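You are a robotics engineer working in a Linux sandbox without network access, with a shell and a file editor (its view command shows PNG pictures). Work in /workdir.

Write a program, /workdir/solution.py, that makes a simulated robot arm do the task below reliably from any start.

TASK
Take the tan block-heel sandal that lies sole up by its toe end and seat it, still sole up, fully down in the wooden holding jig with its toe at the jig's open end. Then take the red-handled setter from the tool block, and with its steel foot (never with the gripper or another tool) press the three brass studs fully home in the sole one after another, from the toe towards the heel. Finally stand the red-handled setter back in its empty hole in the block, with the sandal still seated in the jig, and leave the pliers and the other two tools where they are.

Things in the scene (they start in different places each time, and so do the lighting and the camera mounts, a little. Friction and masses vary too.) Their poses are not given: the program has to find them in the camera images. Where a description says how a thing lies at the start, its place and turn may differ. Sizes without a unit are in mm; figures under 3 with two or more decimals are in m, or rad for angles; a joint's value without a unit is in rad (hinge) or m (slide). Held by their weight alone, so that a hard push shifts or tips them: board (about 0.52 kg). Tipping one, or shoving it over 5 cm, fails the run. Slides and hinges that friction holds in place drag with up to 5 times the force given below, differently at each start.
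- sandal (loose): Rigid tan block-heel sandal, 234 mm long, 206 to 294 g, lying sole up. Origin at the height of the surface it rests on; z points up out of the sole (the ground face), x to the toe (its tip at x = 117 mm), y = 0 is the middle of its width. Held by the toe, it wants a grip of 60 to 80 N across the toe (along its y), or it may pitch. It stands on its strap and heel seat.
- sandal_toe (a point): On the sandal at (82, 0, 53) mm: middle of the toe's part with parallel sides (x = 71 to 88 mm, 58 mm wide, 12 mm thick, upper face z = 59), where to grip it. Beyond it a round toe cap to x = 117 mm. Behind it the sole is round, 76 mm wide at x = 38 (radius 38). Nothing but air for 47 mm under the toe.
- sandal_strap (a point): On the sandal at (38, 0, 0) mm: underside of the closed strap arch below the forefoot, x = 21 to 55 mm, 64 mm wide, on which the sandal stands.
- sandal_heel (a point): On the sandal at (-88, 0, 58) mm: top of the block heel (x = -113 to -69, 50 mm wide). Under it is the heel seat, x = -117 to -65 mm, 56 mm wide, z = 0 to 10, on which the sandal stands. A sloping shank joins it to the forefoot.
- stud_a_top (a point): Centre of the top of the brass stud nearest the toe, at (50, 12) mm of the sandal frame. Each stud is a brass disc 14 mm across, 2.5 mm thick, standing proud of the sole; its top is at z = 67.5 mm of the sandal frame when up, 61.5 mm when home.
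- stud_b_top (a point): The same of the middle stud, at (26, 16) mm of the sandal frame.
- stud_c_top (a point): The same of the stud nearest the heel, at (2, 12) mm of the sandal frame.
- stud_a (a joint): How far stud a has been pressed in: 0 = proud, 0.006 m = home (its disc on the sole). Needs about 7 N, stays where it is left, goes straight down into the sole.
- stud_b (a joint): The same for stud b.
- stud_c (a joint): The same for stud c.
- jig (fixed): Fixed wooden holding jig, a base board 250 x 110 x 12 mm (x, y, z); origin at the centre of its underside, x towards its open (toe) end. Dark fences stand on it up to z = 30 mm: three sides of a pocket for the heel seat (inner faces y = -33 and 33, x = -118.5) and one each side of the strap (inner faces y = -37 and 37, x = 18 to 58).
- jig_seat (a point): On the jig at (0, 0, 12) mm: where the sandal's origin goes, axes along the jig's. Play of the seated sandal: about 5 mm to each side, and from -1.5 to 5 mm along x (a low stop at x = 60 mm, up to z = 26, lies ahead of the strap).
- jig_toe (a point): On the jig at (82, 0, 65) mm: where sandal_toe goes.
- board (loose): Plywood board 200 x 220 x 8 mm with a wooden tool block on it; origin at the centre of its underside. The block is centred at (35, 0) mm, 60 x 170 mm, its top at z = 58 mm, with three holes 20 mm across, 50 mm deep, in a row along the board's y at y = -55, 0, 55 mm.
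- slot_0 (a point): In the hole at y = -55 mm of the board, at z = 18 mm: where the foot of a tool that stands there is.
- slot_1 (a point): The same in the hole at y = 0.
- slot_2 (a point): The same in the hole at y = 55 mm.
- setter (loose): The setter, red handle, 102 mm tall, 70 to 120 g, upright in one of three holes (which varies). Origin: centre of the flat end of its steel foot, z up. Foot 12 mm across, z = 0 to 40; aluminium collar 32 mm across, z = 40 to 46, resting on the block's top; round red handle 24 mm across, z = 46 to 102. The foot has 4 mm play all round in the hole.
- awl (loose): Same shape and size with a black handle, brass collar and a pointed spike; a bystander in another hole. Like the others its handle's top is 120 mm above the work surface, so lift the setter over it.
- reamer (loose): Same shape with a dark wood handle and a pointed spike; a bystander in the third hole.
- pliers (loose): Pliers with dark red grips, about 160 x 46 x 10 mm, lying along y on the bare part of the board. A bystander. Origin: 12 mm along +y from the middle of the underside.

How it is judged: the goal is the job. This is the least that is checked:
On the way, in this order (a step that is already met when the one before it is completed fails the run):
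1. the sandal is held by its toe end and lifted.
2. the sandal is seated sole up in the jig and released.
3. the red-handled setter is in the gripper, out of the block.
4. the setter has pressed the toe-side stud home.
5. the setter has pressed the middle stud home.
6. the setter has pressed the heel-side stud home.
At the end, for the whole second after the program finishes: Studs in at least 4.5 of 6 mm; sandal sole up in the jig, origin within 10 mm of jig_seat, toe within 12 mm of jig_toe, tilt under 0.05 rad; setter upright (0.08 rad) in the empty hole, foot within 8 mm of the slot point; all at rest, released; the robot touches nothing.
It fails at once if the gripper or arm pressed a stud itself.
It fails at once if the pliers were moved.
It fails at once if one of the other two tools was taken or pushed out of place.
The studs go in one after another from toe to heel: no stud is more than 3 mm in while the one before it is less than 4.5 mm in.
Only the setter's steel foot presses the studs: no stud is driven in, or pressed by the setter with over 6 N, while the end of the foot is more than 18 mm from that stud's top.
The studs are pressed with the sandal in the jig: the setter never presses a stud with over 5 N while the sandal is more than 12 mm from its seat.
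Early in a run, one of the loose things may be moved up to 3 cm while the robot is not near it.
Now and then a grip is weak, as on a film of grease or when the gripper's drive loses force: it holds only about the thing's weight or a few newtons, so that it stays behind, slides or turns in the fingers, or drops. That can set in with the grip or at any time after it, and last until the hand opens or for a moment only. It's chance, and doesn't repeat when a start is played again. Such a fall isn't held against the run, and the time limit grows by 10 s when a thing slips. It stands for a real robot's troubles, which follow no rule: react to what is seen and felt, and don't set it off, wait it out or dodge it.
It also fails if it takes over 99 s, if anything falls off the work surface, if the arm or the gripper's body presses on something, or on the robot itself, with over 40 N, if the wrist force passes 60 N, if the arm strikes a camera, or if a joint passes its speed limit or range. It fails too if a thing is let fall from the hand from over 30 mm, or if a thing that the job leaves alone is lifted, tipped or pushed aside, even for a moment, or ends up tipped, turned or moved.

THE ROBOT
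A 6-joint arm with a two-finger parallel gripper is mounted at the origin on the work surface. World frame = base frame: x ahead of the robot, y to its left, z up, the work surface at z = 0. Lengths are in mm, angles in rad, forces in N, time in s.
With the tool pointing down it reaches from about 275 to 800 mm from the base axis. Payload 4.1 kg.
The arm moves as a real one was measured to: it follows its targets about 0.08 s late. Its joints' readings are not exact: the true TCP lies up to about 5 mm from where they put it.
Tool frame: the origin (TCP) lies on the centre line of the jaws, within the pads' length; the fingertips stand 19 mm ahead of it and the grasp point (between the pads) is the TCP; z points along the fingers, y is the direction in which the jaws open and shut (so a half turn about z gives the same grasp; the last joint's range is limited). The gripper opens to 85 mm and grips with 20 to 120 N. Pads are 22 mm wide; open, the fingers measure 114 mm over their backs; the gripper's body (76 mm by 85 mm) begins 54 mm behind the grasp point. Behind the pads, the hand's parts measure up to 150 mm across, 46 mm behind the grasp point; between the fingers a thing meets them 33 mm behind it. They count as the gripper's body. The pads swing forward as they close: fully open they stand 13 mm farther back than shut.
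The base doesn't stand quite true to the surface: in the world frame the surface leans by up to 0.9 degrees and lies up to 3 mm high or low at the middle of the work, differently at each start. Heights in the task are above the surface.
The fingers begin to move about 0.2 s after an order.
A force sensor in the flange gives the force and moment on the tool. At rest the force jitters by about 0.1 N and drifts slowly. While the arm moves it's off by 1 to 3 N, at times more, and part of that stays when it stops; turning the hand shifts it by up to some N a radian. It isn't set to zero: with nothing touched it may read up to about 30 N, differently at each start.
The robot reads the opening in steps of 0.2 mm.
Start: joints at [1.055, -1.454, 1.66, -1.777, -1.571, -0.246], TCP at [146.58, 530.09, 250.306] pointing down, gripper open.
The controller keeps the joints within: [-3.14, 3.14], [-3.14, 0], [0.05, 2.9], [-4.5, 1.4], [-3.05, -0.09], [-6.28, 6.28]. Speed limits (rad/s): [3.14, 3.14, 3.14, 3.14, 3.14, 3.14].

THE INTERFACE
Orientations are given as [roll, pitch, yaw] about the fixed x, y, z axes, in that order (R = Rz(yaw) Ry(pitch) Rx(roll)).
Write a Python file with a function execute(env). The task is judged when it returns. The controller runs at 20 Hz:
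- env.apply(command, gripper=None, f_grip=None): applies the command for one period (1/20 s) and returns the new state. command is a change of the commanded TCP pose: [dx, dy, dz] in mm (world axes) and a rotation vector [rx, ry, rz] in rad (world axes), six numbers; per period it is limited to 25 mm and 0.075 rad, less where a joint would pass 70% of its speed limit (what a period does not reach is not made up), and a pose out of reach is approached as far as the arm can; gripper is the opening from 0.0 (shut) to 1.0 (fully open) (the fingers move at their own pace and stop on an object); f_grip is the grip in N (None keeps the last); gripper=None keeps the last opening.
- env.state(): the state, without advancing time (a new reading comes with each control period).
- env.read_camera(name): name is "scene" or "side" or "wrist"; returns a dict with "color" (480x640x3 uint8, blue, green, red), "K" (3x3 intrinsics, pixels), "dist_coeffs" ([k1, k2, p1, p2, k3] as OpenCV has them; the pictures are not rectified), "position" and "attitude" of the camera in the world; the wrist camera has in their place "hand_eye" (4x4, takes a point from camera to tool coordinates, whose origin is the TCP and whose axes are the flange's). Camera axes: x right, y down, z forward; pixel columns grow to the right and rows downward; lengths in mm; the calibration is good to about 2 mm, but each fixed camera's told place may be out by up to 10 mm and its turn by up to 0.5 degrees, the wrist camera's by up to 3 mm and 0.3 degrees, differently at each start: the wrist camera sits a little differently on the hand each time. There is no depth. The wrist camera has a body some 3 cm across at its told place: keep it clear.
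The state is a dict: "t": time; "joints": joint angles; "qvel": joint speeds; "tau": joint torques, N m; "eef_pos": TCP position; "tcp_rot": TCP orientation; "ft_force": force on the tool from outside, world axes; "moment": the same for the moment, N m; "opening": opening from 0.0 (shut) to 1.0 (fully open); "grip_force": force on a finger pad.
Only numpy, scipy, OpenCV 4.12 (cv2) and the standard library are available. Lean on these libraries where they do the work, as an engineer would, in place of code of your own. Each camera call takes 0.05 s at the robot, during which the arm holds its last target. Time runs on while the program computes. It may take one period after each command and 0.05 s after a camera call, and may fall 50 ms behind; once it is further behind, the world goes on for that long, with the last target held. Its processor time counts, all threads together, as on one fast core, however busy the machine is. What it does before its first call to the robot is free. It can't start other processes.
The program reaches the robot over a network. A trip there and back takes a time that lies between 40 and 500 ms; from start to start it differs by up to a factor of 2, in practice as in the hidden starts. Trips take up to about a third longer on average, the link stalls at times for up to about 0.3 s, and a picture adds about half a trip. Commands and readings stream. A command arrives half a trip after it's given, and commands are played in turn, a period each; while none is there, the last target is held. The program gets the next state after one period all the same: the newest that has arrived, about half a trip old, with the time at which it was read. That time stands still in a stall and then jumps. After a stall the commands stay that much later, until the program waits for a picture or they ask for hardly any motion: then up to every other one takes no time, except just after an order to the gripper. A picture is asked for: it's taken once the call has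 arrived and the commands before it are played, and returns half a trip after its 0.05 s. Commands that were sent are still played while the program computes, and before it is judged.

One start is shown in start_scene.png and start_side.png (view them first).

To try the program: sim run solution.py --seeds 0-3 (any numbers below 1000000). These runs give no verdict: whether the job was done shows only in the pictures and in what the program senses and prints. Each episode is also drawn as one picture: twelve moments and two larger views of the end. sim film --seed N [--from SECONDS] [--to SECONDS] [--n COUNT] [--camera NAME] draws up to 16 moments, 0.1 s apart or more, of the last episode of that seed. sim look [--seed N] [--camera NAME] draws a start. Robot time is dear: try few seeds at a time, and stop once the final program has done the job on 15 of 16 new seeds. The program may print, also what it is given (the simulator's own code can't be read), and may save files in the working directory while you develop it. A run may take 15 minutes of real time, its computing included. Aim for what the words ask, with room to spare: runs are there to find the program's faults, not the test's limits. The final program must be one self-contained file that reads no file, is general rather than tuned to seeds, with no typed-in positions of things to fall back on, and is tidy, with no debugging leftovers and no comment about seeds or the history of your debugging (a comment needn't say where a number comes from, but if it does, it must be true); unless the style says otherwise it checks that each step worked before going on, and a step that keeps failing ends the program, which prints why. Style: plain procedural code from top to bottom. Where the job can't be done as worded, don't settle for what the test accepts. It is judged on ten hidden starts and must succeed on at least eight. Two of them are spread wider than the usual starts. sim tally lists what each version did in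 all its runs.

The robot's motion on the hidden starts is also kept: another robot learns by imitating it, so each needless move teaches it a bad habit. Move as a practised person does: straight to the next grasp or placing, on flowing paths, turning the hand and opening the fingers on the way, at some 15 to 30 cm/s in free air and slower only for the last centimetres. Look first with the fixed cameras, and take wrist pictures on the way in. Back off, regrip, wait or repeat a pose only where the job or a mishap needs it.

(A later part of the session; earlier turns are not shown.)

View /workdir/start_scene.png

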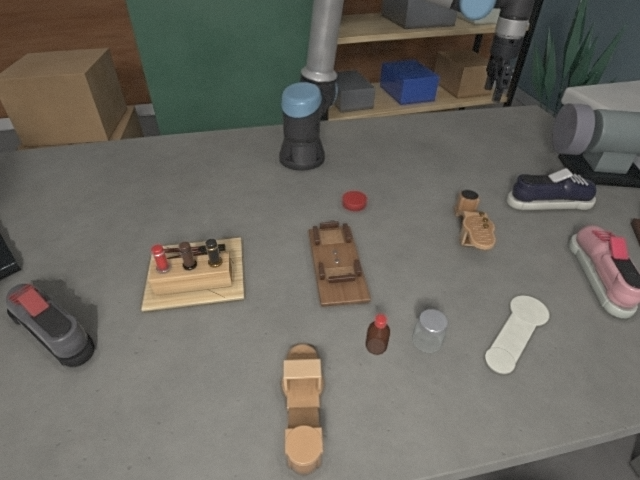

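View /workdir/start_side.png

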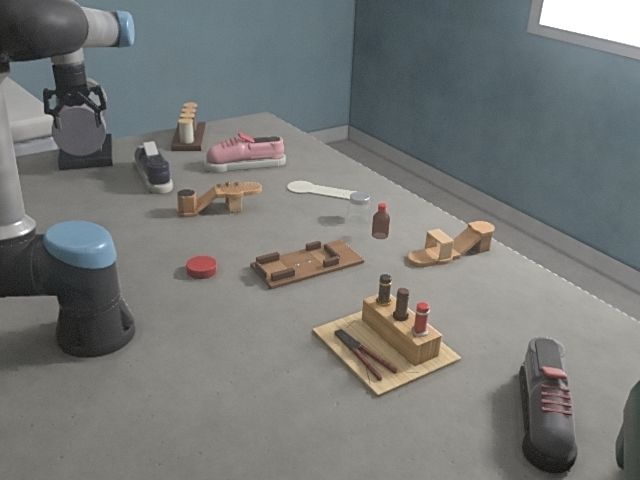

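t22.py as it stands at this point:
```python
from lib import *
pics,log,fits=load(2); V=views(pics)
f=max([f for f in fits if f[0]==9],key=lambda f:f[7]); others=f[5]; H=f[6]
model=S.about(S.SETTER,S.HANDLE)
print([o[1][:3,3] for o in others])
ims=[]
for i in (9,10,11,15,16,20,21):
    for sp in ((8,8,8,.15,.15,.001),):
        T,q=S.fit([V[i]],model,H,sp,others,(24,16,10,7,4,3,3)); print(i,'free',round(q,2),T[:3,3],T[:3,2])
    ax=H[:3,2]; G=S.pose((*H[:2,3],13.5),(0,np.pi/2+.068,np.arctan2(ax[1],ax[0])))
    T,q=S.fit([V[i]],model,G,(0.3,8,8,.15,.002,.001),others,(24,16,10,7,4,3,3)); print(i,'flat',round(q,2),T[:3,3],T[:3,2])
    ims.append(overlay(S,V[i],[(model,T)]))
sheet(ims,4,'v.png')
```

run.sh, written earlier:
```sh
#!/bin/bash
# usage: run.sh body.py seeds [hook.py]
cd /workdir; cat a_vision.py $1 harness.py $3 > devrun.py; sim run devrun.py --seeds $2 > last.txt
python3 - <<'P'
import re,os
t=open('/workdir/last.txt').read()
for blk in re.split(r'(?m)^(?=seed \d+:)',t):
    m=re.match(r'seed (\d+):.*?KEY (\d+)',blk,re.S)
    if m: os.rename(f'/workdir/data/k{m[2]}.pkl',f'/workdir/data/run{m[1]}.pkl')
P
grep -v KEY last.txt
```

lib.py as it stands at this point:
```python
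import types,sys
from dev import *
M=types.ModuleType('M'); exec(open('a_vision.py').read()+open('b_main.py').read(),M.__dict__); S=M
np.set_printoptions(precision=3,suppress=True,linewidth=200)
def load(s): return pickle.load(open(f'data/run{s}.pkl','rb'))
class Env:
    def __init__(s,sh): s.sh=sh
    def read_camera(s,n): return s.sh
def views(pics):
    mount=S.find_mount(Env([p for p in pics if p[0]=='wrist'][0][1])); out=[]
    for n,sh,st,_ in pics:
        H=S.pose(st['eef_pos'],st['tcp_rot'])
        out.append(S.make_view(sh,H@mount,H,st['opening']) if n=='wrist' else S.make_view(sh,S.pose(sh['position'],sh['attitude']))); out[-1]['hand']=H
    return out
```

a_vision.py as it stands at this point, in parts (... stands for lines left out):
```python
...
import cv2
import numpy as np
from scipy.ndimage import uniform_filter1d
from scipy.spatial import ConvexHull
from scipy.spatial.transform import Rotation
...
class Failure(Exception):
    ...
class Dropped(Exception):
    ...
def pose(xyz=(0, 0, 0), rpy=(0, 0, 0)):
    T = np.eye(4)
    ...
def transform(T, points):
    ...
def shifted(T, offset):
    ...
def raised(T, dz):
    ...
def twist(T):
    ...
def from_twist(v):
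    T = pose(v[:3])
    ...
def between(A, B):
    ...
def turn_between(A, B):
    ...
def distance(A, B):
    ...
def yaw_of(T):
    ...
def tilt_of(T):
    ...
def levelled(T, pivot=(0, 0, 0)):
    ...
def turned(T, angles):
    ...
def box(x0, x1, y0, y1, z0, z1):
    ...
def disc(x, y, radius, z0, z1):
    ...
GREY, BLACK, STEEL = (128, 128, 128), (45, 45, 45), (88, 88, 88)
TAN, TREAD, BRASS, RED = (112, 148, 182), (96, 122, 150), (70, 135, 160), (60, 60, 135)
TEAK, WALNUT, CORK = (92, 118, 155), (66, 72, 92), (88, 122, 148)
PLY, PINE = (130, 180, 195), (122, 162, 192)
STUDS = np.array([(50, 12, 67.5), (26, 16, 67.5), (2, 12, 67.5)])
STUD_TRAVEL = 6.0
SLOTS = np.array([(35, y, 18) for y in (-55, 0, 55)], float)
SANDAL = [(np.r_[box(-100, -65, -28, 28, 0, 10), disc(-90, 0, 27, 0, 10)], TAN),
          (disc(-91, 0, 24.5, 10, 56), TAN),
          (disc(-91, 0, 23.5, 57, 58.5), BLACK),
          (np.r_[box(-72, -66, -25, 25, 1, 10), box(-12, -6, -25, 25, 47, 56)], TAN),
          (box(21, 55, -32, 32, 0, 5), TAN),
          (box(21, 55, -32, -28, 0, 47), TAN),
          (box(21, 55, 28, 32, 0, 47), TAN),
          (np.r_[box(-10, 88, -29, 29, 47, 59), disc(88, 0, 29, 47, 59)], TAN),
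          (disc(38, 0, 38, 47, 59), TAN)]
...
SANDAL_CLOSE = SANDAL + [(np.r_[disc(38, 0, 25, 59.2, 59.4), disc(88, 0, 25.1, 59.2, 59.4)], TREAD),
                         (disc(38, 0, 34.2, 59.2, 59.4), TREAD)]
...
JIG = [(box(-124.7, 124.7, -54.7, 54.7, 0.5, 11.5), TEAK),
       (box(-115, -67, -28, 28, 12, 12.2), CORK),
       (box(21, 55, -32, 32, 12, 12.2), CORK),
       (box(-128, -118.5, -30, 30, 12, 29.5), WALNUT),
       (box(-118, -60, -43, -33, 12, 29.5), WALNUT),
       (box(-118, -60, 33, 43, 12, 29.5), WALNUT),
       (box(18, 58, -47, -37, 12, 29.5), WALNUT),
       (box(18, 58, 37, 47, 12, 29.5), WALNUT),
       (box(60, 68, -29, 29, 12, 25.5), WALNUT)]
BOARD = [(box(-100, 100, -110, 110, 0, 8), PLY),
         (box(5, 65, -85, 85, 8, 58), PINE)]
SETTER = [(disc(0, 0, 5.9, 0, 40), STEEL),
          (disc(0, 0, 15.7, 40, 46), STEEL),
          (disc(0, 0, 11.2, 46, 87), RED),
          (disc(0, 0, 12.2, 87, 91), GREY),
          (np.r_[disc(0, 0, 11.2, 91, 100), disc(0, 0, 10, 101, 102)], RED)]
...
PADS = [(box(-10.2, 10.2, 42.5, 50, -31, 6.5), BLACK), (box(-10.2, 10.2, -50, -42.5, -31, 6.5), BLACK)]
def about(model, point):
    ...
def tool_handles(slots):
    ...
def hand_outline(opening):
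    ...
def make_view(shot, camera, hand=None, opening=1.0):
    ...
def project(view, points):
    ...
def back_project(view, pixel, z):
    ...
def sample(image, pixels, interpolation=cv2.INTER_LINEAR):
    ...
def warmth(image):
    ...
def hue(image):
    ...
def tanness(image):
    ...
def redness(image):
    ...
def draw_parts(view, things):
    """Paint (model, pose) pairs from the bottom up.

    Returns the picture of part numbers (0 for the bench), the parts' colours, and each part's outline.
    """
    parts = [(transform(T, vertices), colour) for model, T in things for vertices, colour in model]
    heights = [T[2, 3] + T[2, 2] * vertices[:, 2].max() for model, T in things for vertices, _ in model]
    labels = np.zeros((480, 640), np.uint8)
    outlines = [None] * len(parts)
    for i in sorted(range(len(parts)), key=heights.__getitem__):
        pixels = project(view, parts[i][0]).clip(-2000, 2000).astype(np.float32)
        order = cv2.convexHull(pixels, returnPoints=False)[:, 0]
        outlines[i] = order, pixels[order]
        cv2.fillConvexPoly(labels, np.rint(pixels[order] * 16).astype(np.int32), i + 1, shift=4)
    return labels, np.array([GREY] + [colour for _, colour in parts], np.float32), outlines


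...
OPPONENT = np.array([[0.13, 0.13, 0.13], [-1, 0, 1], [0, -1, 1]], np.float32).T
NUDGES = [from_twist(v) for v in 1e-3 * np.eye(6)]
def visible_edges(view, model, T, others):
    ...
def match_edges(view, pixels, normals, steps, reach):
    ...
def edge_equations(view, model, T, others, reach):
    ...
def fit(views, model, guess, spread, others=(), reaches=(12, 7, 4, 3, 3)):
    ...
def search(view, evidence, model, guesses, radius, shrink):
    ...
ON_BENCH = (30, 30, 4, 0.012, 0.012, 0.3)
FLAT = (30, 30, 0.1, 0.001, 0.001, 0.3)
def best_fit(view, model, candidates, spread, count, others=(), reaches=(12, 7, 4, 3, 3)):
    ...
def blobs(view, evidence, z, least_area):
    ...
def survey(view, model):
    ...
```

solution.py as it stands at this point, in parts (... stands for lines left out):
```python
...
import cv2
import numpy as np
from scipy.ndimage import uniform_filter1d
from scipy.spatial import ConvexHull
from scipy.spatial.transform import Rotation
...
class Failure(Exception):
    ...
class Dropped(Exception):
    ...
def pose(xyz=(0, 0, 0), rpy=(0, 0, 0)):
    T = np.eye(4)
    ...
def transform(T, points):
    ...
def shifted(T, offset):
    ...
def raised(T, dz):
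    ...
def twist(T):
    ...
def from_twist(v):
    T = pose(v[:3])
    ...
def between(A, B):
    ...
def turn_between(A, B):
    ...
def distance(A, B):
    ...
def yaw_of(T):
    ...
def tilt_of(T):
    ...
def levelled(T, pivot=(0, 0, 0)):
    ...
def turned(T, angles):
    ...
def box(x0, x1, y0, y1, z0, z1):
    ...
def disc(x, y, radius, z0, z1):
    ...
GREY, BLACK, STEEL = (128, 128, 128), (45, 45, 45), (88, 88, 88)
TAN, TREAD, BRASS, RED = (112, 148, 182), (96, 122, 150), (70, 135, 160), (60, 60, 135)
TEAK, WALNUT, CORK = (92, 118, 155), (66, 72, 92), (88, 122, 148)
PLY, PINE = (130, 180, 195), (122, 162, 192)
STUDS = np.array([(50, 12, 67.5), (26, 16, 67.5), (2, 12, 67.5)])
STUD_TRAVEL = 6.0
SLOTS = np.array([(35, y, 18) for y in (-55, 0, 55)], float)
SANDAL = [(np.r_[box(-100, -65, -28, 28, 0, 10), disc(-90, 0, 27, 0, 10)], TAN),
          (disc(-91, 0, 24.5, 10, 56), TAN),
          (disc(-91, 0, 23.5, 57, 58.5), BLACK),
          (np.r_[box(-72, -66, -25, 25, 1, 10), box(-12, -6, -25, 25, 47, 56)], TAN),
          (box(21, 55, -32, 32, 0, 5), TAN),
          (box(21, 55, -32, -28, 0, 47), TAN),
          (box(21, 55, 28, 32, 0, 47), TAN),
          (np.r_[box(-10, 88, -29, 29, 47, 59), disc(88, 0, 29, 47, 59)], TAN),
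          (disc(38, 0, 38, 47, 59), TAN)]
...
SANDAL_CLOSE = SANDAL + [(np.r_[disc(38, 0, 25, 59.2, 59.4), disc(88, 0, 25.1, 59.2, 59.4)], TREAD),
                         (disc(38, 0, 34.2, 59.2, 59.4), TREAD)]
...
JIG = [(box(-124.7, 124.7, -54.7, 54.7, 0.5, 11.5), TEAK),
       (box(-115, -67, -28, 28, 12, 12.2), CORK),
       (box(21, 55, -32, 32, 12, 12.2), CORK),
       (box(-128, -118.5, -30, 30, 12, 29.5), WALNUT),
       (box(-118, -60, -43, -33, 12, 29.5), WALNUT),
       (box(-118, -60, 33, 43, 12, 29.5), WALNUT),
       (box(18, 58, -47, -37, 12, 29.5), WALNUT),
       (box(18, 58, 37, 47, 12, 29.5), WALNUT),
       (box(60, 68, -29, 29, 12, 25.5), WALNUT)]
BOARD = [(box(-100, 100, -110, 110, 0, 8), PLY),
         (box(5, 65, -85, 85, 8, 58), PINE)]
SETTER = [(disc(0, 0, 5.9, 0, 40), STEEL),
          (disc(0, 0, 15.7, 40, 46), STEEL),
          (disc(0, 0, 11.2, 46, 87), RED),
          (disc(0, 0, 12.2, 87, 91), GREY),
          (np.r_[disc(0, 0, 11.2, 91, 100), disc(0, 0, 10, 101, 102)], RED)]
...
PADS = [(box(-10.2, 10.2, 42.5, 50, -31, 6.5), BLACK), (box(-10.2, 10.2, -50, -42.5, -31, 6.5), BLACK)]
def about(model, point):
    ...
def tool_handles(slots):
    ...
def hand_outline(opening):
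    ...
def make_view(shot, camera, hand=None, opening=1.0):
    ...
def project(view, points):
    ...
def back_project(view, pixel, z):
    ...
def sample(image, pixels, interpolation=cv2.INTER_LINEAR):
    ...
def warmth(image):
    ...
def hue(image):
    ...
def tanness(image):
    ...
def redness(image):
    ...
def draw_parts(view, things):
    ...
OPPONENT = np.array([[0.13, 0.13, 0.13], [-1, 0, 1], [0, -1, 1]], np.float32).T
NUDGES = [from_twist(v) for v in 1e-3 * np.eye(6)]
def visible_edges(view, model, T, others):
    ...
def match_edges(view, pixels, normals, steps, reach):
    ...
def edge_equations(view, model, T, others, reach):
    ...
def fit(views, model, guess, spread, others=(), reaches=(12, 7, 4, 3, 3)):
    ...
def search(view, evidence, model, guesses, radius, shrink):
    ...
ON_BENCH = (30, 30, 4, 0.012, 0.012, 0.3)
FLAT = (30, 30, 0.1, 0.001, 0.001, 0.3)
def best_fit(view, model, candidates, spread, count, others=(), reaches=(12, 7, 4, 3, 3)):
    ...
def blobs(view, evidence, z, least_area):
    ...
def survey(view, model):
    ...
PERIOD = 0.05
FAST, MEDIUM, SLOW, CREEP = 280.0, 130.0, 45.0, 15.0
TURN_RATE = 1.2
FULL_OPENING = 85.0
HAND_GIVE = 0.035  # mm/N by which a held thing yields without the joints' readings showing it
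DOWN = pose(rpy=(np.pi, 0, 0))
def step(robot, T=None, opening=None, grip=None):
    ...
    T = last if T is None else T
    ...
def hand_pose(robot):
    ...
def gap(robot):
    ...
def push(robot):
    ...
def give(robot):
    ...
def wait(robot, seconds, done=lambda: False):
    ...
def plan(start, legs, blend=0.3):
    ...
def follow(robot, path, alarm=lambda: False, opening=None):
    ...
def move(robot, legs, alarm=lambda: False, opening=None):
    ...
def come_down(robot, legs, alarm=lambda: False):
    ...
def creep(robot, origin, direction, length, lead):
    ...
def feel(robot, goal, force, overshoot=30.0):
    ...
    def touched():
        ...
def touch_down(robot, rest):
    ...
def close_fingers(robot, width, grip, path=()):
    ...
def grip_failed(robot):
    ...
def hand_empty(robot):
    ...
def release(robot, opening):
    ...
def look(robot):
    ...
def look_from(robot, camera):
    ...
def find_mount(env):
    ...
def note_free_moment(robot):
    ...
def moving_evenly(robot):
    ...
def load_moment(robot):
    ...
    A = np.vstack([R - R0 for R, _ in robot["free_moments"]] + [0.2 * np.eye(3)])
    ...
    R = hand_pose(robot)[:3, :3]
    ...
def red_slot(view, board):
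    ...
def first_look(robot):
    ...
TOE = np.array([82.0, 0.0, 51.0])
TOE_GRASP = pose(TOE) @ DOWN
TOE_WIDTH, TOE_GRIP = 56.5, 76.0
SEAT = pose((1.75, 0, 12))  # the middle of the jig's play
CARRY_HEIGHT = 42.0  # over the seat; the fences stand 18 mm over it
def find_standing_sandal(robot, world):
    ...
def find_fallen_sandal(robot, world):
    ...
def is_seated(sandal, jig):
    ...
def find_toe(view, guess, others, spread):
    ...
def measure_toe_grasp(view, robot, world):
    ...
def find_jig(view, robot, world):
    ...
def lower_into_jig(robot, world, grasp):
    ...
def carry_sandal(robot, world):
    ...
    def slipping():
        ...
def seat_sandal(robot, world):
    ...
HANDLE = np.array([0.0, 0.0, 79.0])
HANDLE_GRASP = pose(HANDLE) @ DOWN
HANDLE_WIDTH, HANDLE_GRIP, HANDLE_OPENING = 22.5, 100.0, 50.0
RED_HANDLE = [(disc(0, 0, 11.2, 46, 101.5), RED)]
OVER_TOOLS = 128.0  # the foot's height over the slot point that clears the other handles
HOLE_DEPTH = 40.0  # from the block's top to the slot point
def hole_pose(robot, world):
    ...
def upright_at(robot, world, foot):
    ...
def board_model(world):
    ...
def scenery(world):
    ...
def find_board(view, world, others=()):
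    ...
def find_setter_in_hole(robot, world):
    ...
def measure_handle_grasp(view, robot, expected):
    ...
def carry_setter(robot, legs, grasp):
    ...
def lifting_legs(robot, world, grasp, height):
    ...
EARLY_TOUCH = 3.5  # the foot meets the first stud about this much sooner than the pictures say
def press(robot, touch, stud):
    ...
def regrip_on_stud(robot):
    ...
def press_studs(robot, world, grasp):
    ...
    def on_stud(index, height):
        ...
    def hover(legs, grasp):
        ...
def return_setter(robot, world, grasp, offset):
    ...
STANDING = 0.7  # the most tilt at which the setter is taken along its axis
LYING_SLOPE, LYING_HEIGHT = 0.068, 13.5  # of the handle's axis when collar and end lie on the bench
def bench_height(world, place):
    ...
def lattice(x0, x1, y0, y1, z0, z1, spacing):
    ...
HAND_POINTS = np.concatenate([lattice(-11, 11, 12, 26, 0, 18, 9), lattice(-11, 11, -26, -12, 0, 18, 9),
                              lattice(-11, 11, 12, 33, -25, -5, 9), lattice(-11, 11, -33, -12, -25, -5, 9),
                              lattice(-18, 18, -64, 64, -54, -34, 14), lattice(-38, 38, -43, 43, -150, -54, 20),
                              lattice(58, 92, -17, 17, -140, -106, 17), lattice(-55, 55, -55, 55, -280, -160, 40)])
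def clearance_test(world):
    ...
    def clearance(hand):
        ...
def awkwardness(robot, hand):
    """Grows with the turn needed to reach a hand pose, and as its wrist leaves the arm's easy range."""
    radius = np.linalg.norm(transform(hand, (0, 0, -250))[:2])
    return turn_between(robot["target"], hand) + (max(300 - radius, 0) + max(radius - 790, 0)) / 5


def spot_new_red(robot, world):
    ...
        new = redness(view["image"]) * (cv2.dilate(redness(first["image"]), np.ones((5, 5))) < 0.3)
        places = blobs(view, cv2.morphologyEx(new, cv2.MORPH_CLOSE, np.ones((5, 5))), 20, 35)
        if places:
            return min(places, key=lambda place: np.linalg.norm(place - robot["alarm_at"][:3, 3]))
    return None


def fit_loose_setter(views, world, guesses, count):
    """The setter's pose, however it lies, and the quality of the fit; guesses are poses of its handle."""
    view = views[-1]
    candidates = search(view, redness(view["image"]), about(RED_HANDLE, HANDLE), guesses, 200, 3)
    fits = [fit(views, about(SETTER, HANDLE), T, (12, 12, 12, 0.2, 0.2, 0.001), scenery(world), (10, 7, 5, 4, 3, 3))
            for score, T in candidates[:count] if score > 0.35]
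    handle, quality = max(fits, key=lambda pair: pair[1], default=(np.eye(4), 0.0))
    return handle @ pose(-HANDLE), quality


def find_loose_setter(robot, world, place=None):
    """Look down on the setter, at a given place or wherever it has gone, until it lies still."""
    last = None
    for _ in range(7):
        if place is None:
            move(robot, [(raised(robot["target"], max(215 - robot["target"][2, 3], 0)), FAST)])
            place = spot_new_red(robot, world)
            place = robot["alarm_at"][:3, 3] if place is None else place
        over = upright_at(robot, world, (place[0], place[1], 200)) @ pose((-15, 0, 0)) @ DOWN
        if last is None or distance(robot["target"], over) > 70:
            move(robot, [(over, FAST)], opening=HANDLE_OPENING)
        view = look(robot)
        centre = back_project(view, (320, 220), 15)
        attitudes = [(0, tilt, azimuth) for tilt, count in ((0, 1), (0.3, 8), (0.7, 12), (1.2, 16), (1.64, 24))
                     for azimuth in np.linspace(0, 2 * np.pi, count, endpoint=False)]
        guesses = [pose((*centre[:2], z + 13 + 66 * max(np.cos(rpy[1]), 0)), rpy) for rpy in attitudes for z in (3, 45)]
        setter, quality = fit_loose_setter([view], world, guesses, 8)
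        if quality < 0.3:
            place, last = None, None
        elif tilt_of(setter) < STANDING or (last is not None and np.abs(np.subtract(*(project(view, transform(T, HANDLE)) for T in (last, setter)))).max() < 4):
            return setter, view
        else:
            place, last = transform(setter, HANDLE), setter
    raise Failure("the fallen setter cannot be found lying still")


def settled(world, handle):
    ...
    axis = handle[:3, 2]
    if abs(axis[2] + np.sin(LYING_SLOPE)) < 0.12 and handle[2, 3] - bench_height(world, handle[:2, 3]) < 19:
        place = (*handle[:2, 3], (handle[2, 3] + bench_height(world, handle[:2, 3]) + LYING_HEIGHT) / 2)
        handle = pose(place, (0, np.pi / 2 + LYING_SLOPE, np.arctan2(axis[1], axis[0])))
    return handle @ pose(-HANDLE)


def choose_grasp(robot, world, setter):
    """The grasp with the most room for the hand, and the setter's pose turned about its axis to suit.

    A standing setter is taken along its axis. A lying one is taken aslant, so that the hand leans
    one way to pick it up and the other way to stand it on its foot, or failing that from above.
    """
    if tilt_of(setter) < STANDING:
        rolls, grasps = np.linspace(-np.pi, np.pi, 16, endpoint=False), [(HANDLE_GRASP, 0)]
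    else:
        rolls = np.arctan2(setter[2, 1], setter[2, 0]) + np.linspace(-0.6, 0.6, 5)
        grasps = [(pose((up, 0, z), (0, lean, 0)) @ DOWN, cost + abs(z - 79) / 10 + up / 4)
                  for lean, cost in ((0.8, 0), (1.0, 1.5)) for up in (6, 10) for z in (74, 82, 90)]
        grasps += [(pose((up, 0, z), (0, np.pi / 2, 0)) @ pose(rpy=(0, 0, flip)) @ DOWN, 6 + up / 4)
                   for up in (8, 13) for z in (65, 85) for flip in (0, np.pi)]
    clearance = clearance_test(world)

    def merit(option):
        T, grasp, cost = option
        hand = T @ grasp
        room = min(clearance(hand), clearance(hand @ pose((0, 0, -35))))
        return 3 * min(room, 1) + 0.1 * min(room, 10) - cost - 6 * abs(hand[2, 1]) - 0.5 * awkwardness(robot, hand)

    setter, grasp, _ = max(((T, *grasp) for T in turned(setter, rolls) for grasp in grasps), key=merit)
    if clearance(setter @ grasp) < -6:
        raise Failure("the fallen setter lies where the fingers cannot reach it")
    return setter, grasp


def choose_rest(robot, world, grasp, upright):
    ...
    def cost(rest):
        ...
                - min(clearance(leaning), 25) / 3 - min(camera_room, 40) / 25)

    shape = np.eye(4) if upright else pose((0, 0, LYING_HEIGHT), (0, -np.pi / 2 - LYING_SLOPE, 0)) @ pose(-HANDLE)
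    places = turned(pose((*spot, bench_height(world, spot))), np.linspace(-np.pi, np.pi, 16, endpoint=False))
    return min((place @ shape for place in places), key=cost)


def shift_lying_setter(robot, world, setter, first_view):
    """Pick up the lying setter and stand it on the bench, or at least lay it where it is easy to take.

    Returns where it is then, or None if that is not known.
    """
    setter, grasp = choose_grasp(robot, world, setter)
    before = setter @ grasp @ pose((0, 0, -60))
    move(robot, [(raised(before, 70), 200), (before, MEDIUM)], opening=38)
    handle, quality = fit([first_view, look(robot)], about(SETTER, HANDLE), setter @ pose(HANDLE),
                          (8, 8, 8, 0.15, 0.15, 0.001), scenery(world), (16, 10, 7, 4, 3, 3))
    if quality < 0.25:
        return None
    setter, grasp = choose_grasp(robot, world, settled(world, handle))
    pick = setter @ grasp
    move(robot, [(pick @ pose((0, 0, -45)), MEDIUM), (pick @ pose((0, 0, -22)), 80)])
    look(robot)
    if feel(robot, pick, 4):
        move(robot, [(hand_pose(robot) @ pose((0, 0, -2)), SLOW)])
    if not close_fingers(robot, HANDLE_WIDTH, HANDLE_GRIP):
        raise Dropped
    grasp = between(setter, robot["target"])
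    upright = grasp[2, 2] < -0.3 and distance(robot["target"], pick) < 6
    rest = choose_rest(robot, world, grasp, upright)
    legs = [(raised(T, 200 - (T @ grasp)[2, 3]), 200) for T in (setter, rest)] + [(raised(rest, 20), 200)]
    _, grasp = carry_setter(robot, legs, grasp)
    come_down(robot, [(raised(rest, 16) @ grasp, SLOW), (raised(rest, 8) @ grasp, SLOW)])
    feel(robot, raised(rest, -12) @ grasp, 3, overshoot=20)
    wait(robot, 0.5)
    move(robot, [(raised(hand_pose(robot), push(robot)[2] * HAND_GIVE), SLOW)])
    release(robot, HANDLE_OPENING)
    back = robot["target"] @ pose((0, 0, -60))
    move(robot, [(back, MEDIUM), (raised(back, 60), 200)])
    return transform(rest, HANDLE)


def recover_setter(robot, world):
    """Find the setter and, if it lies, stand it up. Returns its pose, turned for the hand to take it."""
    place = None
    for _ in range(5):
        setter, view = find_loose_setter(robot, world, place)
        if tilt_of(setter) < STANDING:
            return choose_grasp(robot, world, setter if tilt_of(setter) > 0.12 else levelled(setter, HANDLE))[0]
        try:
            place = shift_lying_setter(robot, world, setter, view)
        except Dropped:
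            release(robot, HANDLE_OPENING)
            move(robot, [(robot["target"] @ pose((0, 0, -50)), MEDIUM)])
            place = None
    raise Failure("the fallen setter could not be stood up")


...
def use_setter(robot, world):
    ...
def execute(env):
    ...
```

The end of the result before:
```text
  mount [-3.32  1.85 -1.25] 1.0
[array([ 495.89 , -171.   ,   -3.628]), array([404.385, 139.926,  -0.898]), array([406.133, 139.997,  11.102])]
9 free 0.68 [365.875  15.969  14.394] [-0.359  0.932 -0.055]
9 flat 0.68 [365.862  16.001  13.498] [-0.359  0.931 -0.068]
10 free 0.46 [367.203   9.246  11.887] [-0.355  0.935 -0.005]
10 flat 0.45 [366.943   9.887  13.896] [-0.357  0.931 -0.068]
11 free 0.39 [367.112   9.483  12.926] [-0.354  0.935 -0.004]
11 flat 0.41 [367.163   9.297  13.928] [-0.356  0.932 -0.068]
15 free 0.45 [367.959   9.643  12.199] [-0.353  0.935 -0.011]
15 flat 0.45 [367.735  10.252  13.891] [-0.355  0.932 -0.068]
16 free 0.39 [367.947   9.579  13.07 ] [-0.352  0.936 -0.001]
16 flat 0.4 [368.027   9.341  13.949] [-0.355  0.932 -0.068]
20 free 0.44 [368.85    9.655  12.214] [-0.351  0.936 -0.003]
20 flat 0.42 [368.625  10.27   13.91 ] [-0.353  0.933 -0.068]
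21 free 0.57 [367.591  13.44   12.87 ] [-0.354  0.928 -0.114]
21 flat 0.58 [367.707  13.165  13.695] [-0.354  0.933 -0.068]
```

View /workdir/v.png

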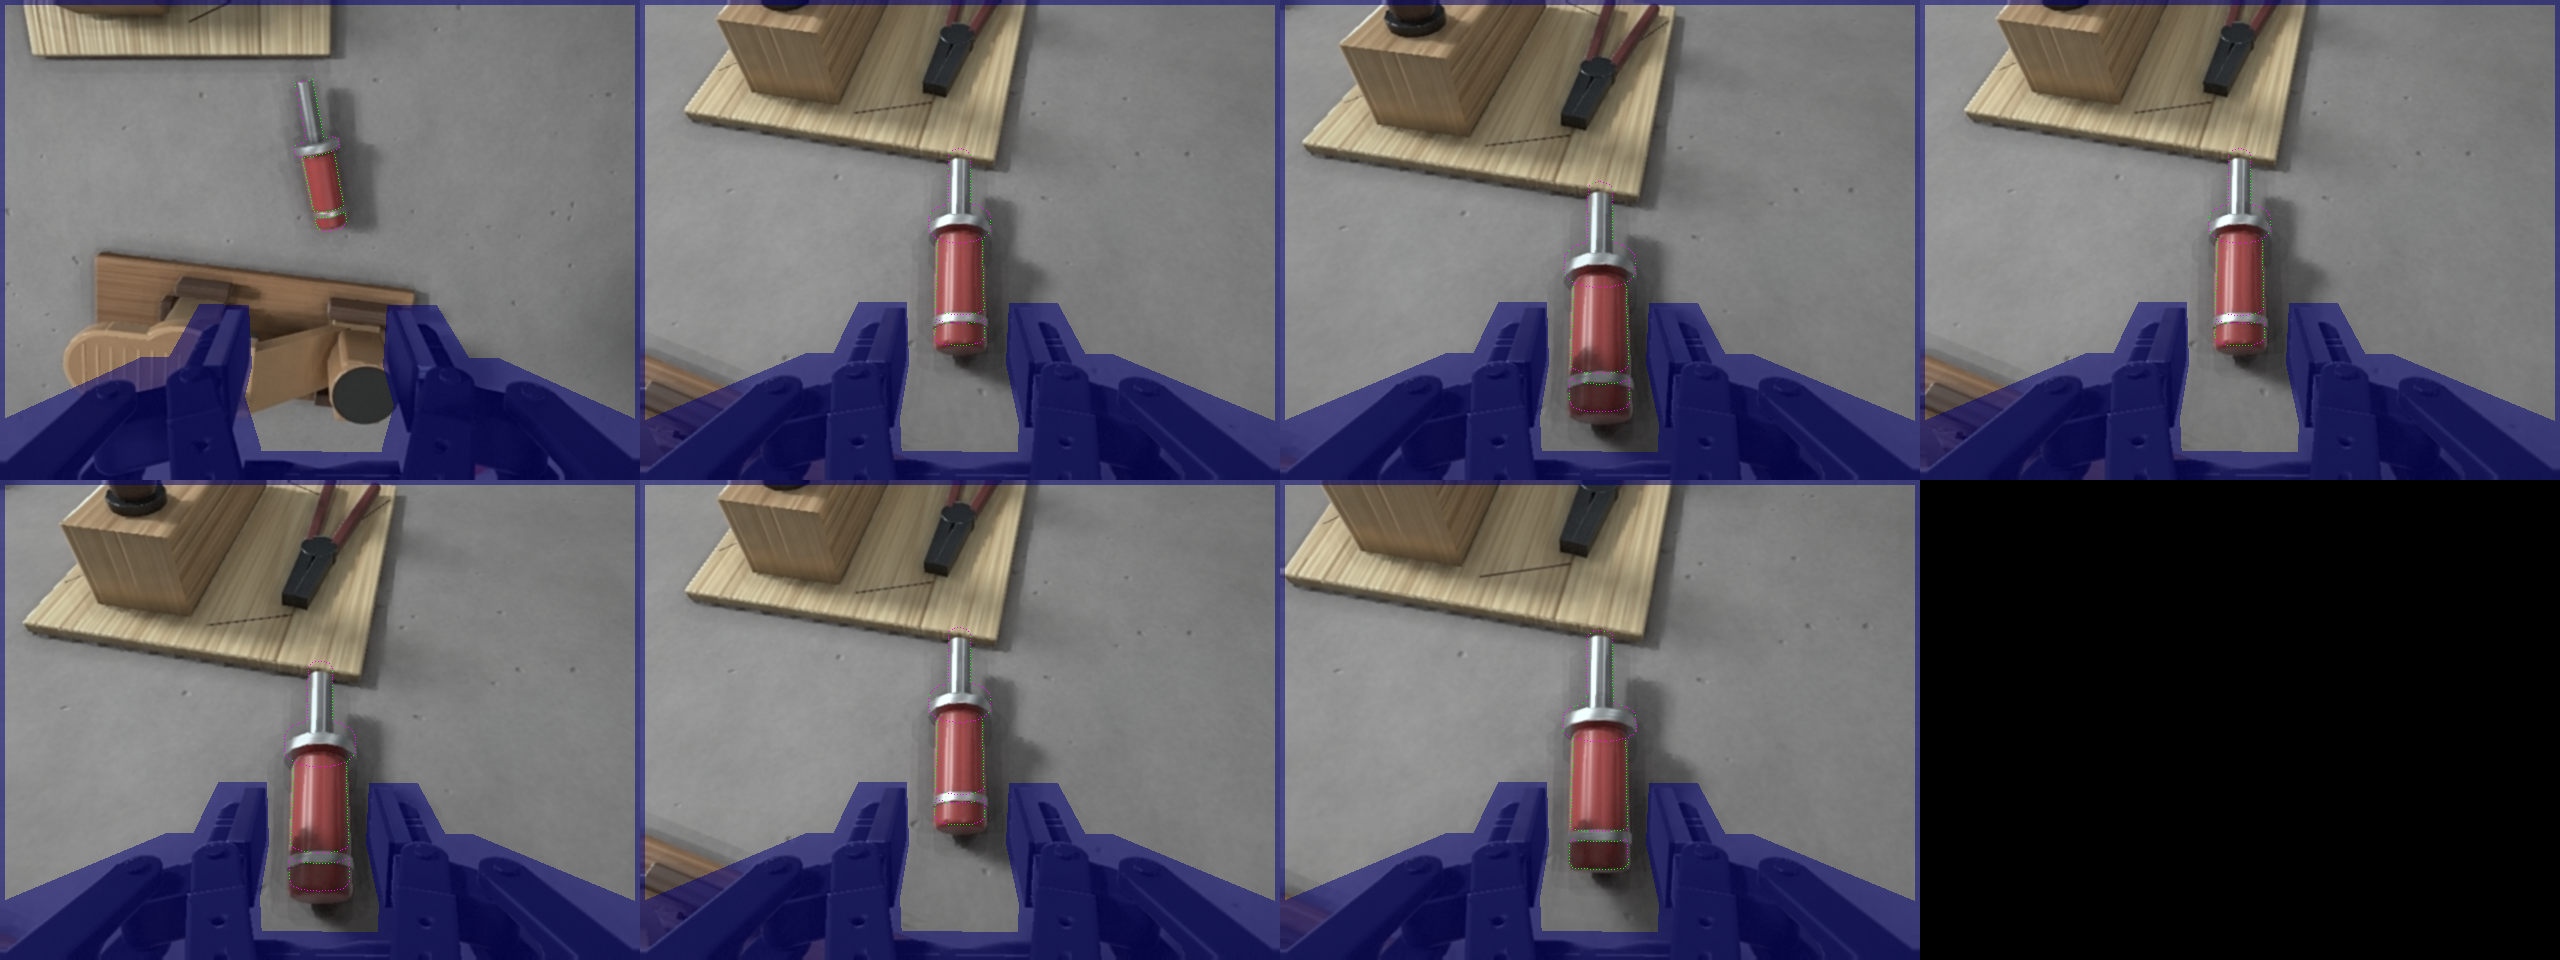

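```bash
cd /workdir; python3 - <<'E'
s=open('a_vision.py').read()
s=s.replace('''    """Paint (model, pose) pairs from the bottom up.
''','''    """Paint (model, pose) pairs, each along its own z axis towards the camera.
''')
s=s.replace('''    heights = [T[2, 3] + T[2, 2] * vertices[:, 2].max() for model, T in things for vertices, _ in model]
''','''    depths = [abs((view["camera"] - T)[:3, 3] @ T[:3, 2] - vertices[:, 2].max())
              for model, T in things for vertices, _ in model]
''')
s=s.replace("sorted(range(len(parts)), key=heights.__getitem__)","sorted(range(len(parts)), key=lambda i: -depths[i])")
open('a_vision.py','w').write(s)
E
python3 t22.py
```

View /workdir/v.png

```text
  mount [-3.32  1.85 -1.25] 1.0
[array([ 495.89 , -171.   ,   -3.628]), array([404.385, 139.926,  -0.898]), array([406.133, 139.997,  11.102])]
9 free 0.68 [365.875  15.969  14.394] [-0.359  0.932 -0.055]
9 flat 0.68 [365.862  16.001  13.498] [-0.359  0.931 -0.068]
10 free 0.61 [365.492  13.648  10.383] [-0.356  0.929 -0.101]
10 flat 0.59 [364.978  15.134  13.504] [-0.357  0.932 -0.068]
11 free 0.57 [365.47   13.663  11.773] [-0.356  0.931 -0.086]
11 flat 0.56 [365.214  14.451  13.555] [-0.355  0.932 -0.068]
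15 free 0.62 [366.347  13.839  10.519] [-0.354  0.93  -0.101]
15 flat 0.58 [365.842  15.277  13.516] [-0.355  0.932 -0.068]
16 free 0.58 [366.277  13.881  11.954] [-0.354  0.931 -0.086]
16 flat 0.55 [366.024  14.624  13.563] [-0.354  0.933 -0.068]
20 free 0.63 [367.15   14.142  10.811] [-0.352  0.931 -0.097]
20 flat 0.6 [366.715  15.419  13.529] [-0.352  0.933 -0.068]
21 free 0.56 [367.389  13.849  11.655] [-0.353  0.921 -0.165]
21 flat 0.54 [366.905  15.265  13.537] [-0.354  0.933 -0.068]
```

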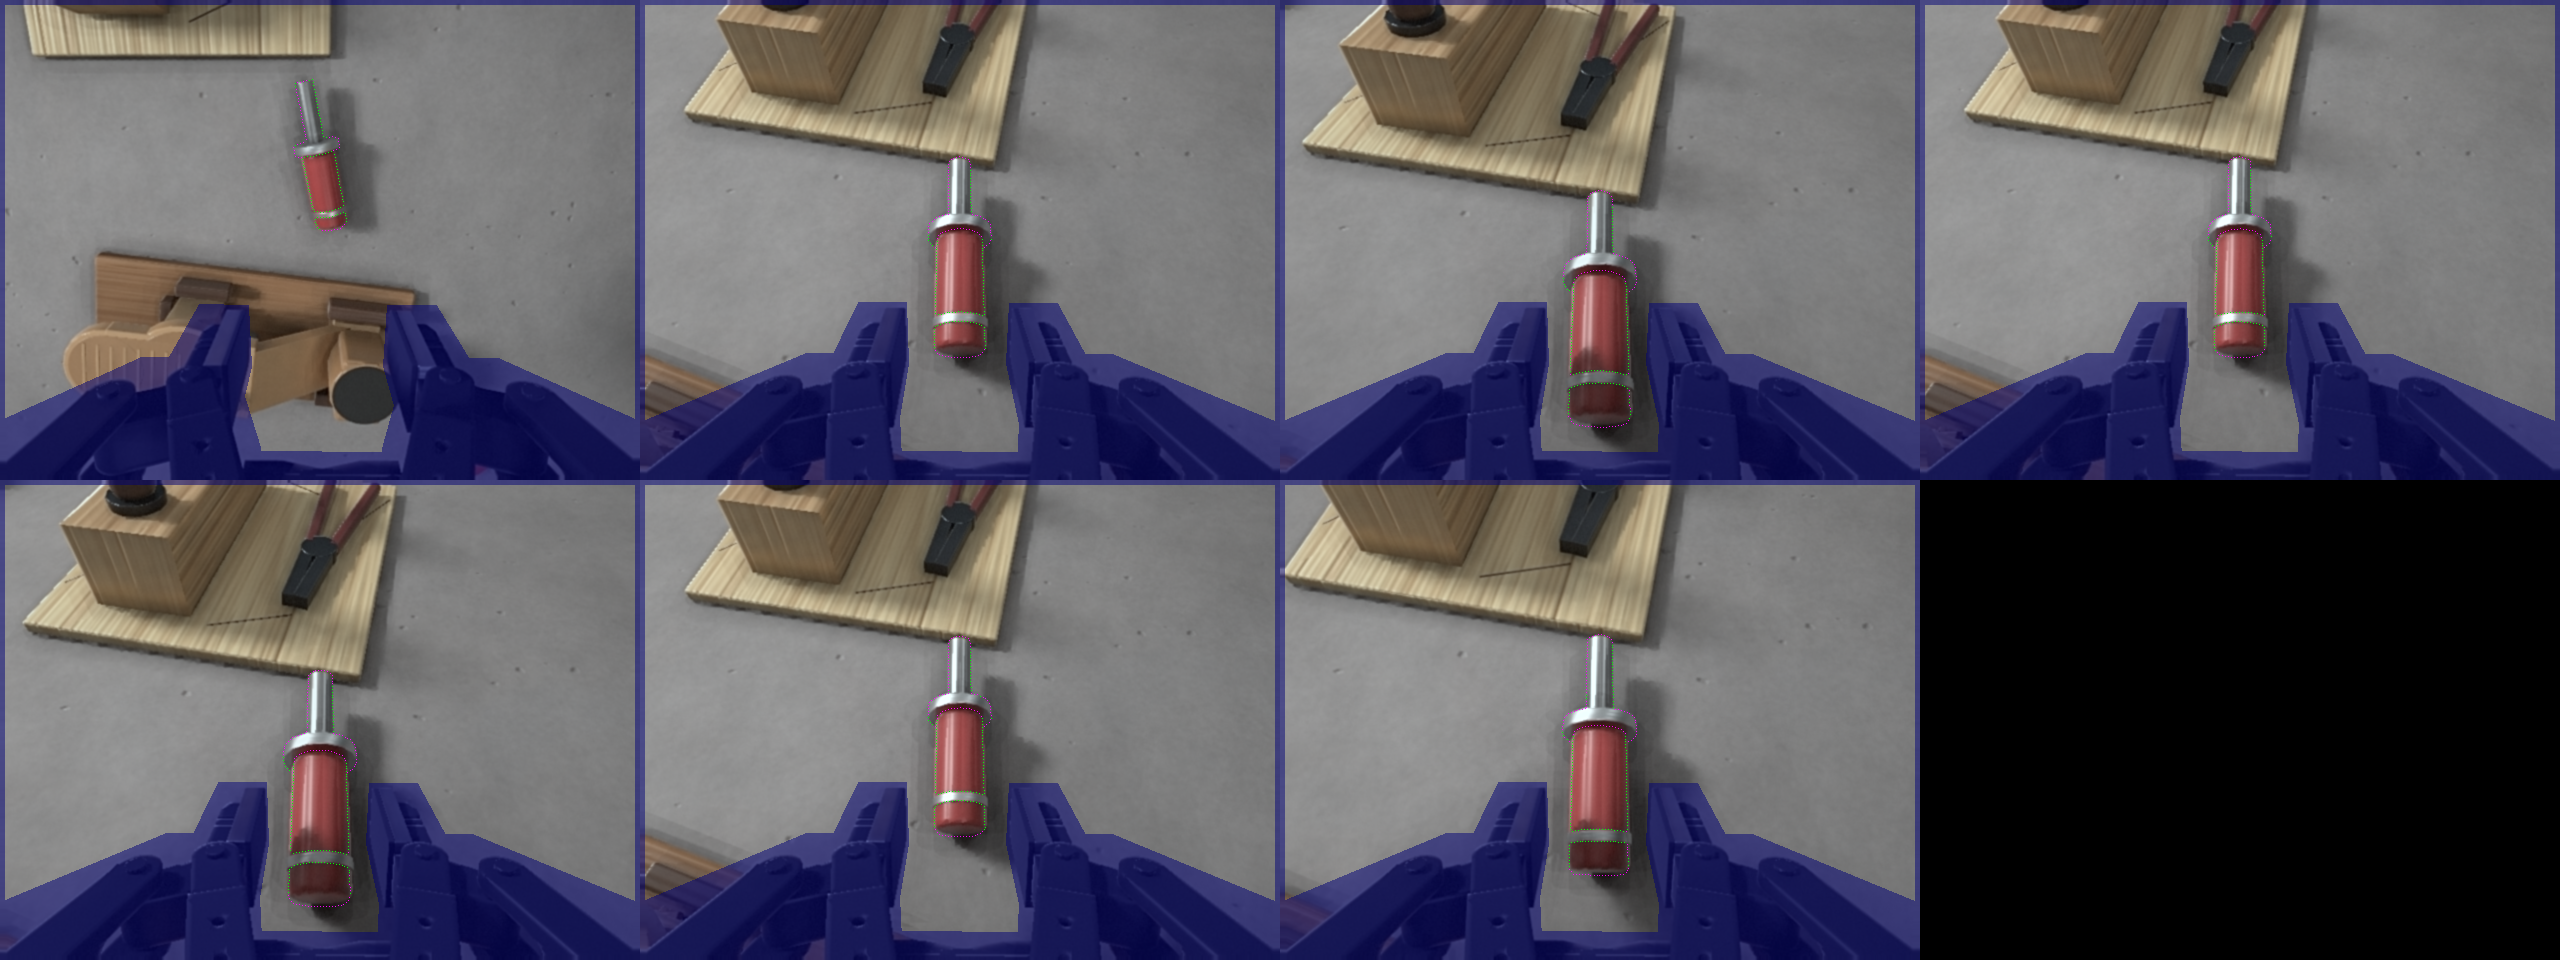

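```bash
cd /workdir; python3 - <<'E'
s=open('b_main.py').read()
def rep(a,b):
    global s
    assert s.count(a)==1,(s.count(a),a); s=s.replace(a,b)
rep('''    radius = np.linalg.norm(transform(hand, (0, 0, -250))[:2])
    return turn_between(robot["target"], hand) + (max(300 - radius, 0) + max(radius - 790, 0)) / 5
''','''    radius = np.linalg.norm(transform(hand, (0, 0, -320))[:2])
    return turn_between(robot["target"], hand) + max(290 - radius, 0) + max(radius - 800, 0)
''')
rep('''"""Grows with the turn needed to reach a hand pose, and as its wrist leaves the arm's easy range."""''',
'''"""The turn needed to reach a hand pose, plus a steep cost for a wrist near the base or far out."""''')
a=s.index('def fit_loose_setter'); b=s.index('def find_loose_setter')
s=s[:a]+'''def fit_handle(view, world, handle, reaches):
    """Fit the loose setter from a pose of its handle; it is upright or flat unless it clearly is not."""
    model, others = about(SETTER, HANDLE), scenery(world)
    handle, quality = fit([view], model, handle, (12, 12, 12, 0.2, 0.2, 0.001), others, reaches)
    place, axis = handle[:3, 3], handle[:3, 2]
    bench = bench_height(world, place[:2])
    if tilt_of(handle) < 0.4:
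        resting, spread = pose(place), (8, 8, 8, 0.005, 0.005, 0.001)
    elif abs(axis[2]) < 0.3 and place[2] < bench + 25:
        place = back_project(view, project(view, place), bench + LYING_HEIGHT)
        resting = pose(place, (0, np.pi / 2 + LYING_SLOPE, np.arctan2(axis[1], axis[0])))
        spread = (0.5, 8, 8, 0.15, 0.002, 0.001)
    else:
        return handle, quality
    resting, resting_quality = fit([view], model, resting, spread, others, (7, 4, 3))
    return (resting, max(quality, resting_quality)) if resting_quality > 0.85 * quality else (handle, quality)


def fit_loose_setter(view, world):
    """The setter's pose, however it lies in a picture from above, and the quality of the fit."""
    centre = back_project(view, (320, 220), 15)
    attitudes = [(0, tilt, azimuth) for tilt, count in ((0, 1), (0.3, 8), (0.7, 12), (1.2, 16), (1.64, 24))
                 for azimuth in np.linspace(0, 2 * np.pi, count, endpoint=False)]
    guesses = [pose((*centre[:2], z + 13 + 66 * max(np.cos(rpy[1]), 0)), rpy) for rpy in attitudes for z in (3, 45)]
    candidates = search(view, redness(view["image"]), about(RED_HANDLE, HANDLE), guesses, 200, 3)
    fits = [fit_handle(view, world, T, (10, 7, 5, 4, 3)) for score, T in candidates[:8] if score > 0.35]
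    handle, quality = max(fits, key=lambda pair: pair[1], default=(np.eye(4), 0.0))
    print("  loose", np.round([q for _, q in fits], 2), [round(c[0], 2) for c in candidates[:3]], handle[:3, 3].round(1), handle[:3, 2].round(3)) #DBG
    return handle @ pose(-HANDLE), quality


'''+s[b:]
a=s.index('        centre = back_project(view, (320, 220), 15)\n        attitudes'); b=s.index('def choose_grasp')
s=s[:a]+'''        setter, quality = fit_loose_setter(view, world)
        if quality < 0.3:
            place, last = None, None
            continue
        place = transform(setter, HANDLE)
        if tilt_of(setter) < STANDING or (last is not None and np.hypot(*(project(view, place) - project(view, last))) < 5):
            return setter
        last = place
    raise Failure("the fallen setter cannot be found lying still")


'''+s[b:]
rep('''def shift_lying_setter(robot, world, setter, first_view):''','''def shift_lying_setter(robot, world, setter):''')
rep('''    handle, quality = fit([first_view, look(robot)], about(SETTER, HANDLE), setter @ pose(HANDLE),
                          (8, 8, 8, 0.15, 0.15, 0.001), scenery(world), (16, 10, 7, 4, 3, 3))
''','''    handle, quality = fit_handle(look(robot), world, setter @ pose(HANDLE), (20, 14, 10, 7, 4, 3))
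''')
rep("settled(world, handle))","handle @ pose(-HANDLE))")
rep('''        setter, view = find_loose_setter(robot, world, place)''','''        setter = find_loose_setter(robot, world, place)''')
rep('''choose_grasp(robot, world, setter if tilt_of(setter) > 0.12 else levelled(setter, HANDLE))[0]''','''choose_grasp(robot, world, setter)[0]''')
rep("shift_lying_setter(robot, world, setter, view)","shift_lying_setter(robot, world, setter)")
open('b_main.py','w').write(s)
E
source mk.sh; mk 100 200 6 27; ./run.sh b_main.py 6 hook.py;  ./run.sh b_main.py 2 hook.py
```

```text
seed 6: ran (50.71 s, 1.71 s of it while the program computed)
  peaks (forces smoothed over 0.04 s; joint_speed as a share of its limit): {'wrist_N': 26.22, 'joint_speed': 0.46}
  printed:
      survey sandal 0.75
      survey jig 0.62
      survey board 0.49
      mount [-1.23  2.33 -3.5 ] 0.9722222
      sandal 0.8275142 0.6406634449958801 [ 2.658  0.908  0.416  0.006 -0.007 -0.005]
      jig 1.0 [ 0.68   1.674 -0.473  0.     0.     0.005]
      toe 0.5013732 [-1.163  0.127 -2.416  0.002  0.034  0.009] 0.208
      seat push 4.1 dz 0.1
      released 0.42730853 [-1.893 -1.077  3.397  0.003  0.034  0.012]
      board 0.46635118 [ 0.02  -0.489  1.386  0.01  -0.    -0.001]
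      standing 0.4847733 1.0 [-2.481 -0.747  0.398  0.    -0.001  0.   ]
    HOOK drop at [551. -73. 210.] 14.1583
    The setter slipped from the fingers: looking for it.
      loose [0.32 0.57 0.28 0.26 0.32 0.36 0.27 0.25] [0.73, 0.73, 0.7] [571.9 120.8  14.9] [ 0.28   0.947 -0.161]
      loose [0.32 0.54 0.27 0.32 0.24 0.21 0.25 0.26] [0.73, 0.72, 0.7] [572.  121.2  13.3] [ 0.291  0.954 -0.068]
      grasp [10.    0.   82.    2.89  0.   -1.22] lean 0.80 room 3.0
      two views 0.670494 [-0.558 -0.597 -9.74   0.019 -0.26  -0.   ] [568.6 112.1  13.4] [ 0.258  0.911 -0.323]
      grasp [ 6.    0.   74.    2.89  0.   -1.22] lean 0.80 room 2.9
      held [0.77 0.13 0.18 0.18 0.47 0.19] [ 0.761 -0.175 -1.283 -0.     0.004  0.   ] [ 0.5 -0.2 -1.3]
      loose [0.9  0.88 0.51 0.45 0.53 0.52 0.34 0.32] [0.87, 0.77, 0.65] [389.3 179.1  82.2] [ 0.067 -0.242  0.968]
      grasp [ 0.    0.   79.    3.14  0.    0.  ] lean 0.00 room 50.0
      held [0.43 0.57 0.51 0.5  0.3  0.31] [ 3.744 -0.435 -1.958 -0.003 -0.266 -0.001] [24.5 -0.6  0.8]
      seated 0.6289919 [ 1.404  1.551 -0.83   0.005 -0.003 -0.   ]
      pressed {'driven': 5.74, 'drag': 7.28, 'home': 0.0} f 19.1 foot -9.1
      pressed {'driven': 5.94, 'drag': 10.95, 'home': 0.0} f 19.6 foot -5.7
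      pressed {'driven': 5.88, 'drag': 10.9, 'home': 0.0} f 19.6 foot -5.7
      held [0.71 0.71 0.71 0.16 0.36 0.38] [ 0.891  0.034  0.737 -0.002  0.006  0.   ] [ 0.4 -0.2  0.7]
      board 0.515339 [ 1.244  0.221  0.327  0.002 -0.003  0.003]
      place-pick [ 454.253   53.339 -138.336    0.028   -0.021    0.218]
      board 0.49658355 [-0.817 -0.262  0.399 -0.003  0.002  0.001]
      standing 0.4787963 1.0 [ 2.017  0.09   0.17  -0.    -0.    -0.   ]
    Done: the sandal is seated, its studs are home and the setter is back in its hole.
seed 6 drawn, picture: /workdir/pics/film_45_6.png
1 run
seed 2: ran (51.83 s, 1.61 s of it while the program computed)
  peaks (forces smoothed over 0.04 s; joint_speed as a share of its limit): {'wrist_N': 44.82, 'joint_speed': 0.48}
  printed:
      survey sandal 0.79
      survey jig 0.78
      survey board 0.63
      mount [-3.31  1.85 -1.26] 1.0
      sandal 0.7920548 0.6056546568870544 [22.292  3.454  3.681  0.005 -0.001  0.015]
      jig 0.9760188 [ 4.333 -5.985 -0.964  0.    -0.     0.014]
      toe 0.5533092 [-1.85  -0.214 -3.085  0.001  0.012  0.015] 0.294
      seat push 6.9 dz 0.2
      released 0.47201315 [-0.8   -0.156  0.837  0.003  0.006  0.003]
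      board 0.63049424 [-3.071  0.051 -2.672  0.013 -0.003  0.001]
      standing 0.6313176 1.0 [-1.353  0.63   0.462 -0.    -0.001 -0.   ]
    HOOK drop at [482.  41. 209.] 13.7
    The setter slipped from the fingers: looking for it.
      loose [0.47 0.79 0.47 0.44 0.28 0.72 0.31 0.34] [0.82, 0.81, 0.79] [391.9 262.9  12.1] [ 0.457 -0.879 -0.137]
      loose [0.51 0.49 0.78 0.44 0.26 0.74 0.31 0.41] [0.81, 0.81, 0.79] [392.3 262.1  12.8] [ 0.457 -0.88  -0.131]
      grasp [10.    0.   74.    2.76  0.   -1.51] lean 1.00 room 1.6
      two views 0.82825816 [-0.855 -0.554 -0.424 -0.099 -0.011 -3.139] [392.6 262.8  12. ] [ 0.454 -0.889 -0.068]
      grasp [10.    0.   82.    2.76  0.   -1.51] lean 1.00 room 2.4
      held [0.6  0.29 0.22 0.6  0.42 0.22] [ 1.294  0.168 -0.288  0.001 -0.061 -0.   ] [ 6.1  0.3 -0.1]
      loose [0.91 0.92 0.49 0.55 0.5  0.49 0.31 0.81] [0.87, 0.77, 0.64] [537.3 295.6  81.5] [-0.052  0.236  0.97 ]
      grasp [ 0.    0.   79.    3.14  0.    0.  ] lean 0.00 room 50.0
      held [0.37 0.63 0.57 0.1  0.63 0.11] [ 1.043 -0.099 -1.617 -0.002 -0.288 -0.   ] [23.5 -0.2  1.6]
      seated 0.5604203 [ 0.61  -1.986 -3.401  0.001 -0.    -0.011]
      pressed {'driven': 5.77, 'drag': 12.59, 'home': 0.0} f 21.7 foot -6.5
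      pressed {'driven': 5.98, 'drag': 12.59, 'home': 0.0} f 24.7 foot -6.2
      pressed {'driven': 5.88, 'drag': 12.59, 'home': 0.0} f 24.2 foot -6.1
      held [0.58 0.48 0.2  0.58 0.24 0.23] [-0.12   0.076 -0.213  0.     0.004  0.   ] [-0.5  0.1 -0.2]
      board 0.6201969 [ 0.44   1.187 -0.322 -0.009 -0.004  0.007]
      place-pick [-418.36  -173.66    95.267    0.014   -0.03     0.203]
      board 0.668271 [-0.154  1.673  0.538  0.002 -0.     0.   ]
      standing 0.56245536 1.0 [-1.383 -1.151  0.404  0.    -0.001 -0.   ]
    Done: the sandal is seated, its studs are home and the setter is back in its hole.
seed 2 drawn, picture: /workdir/pics/film_46_2.png
1 run
```

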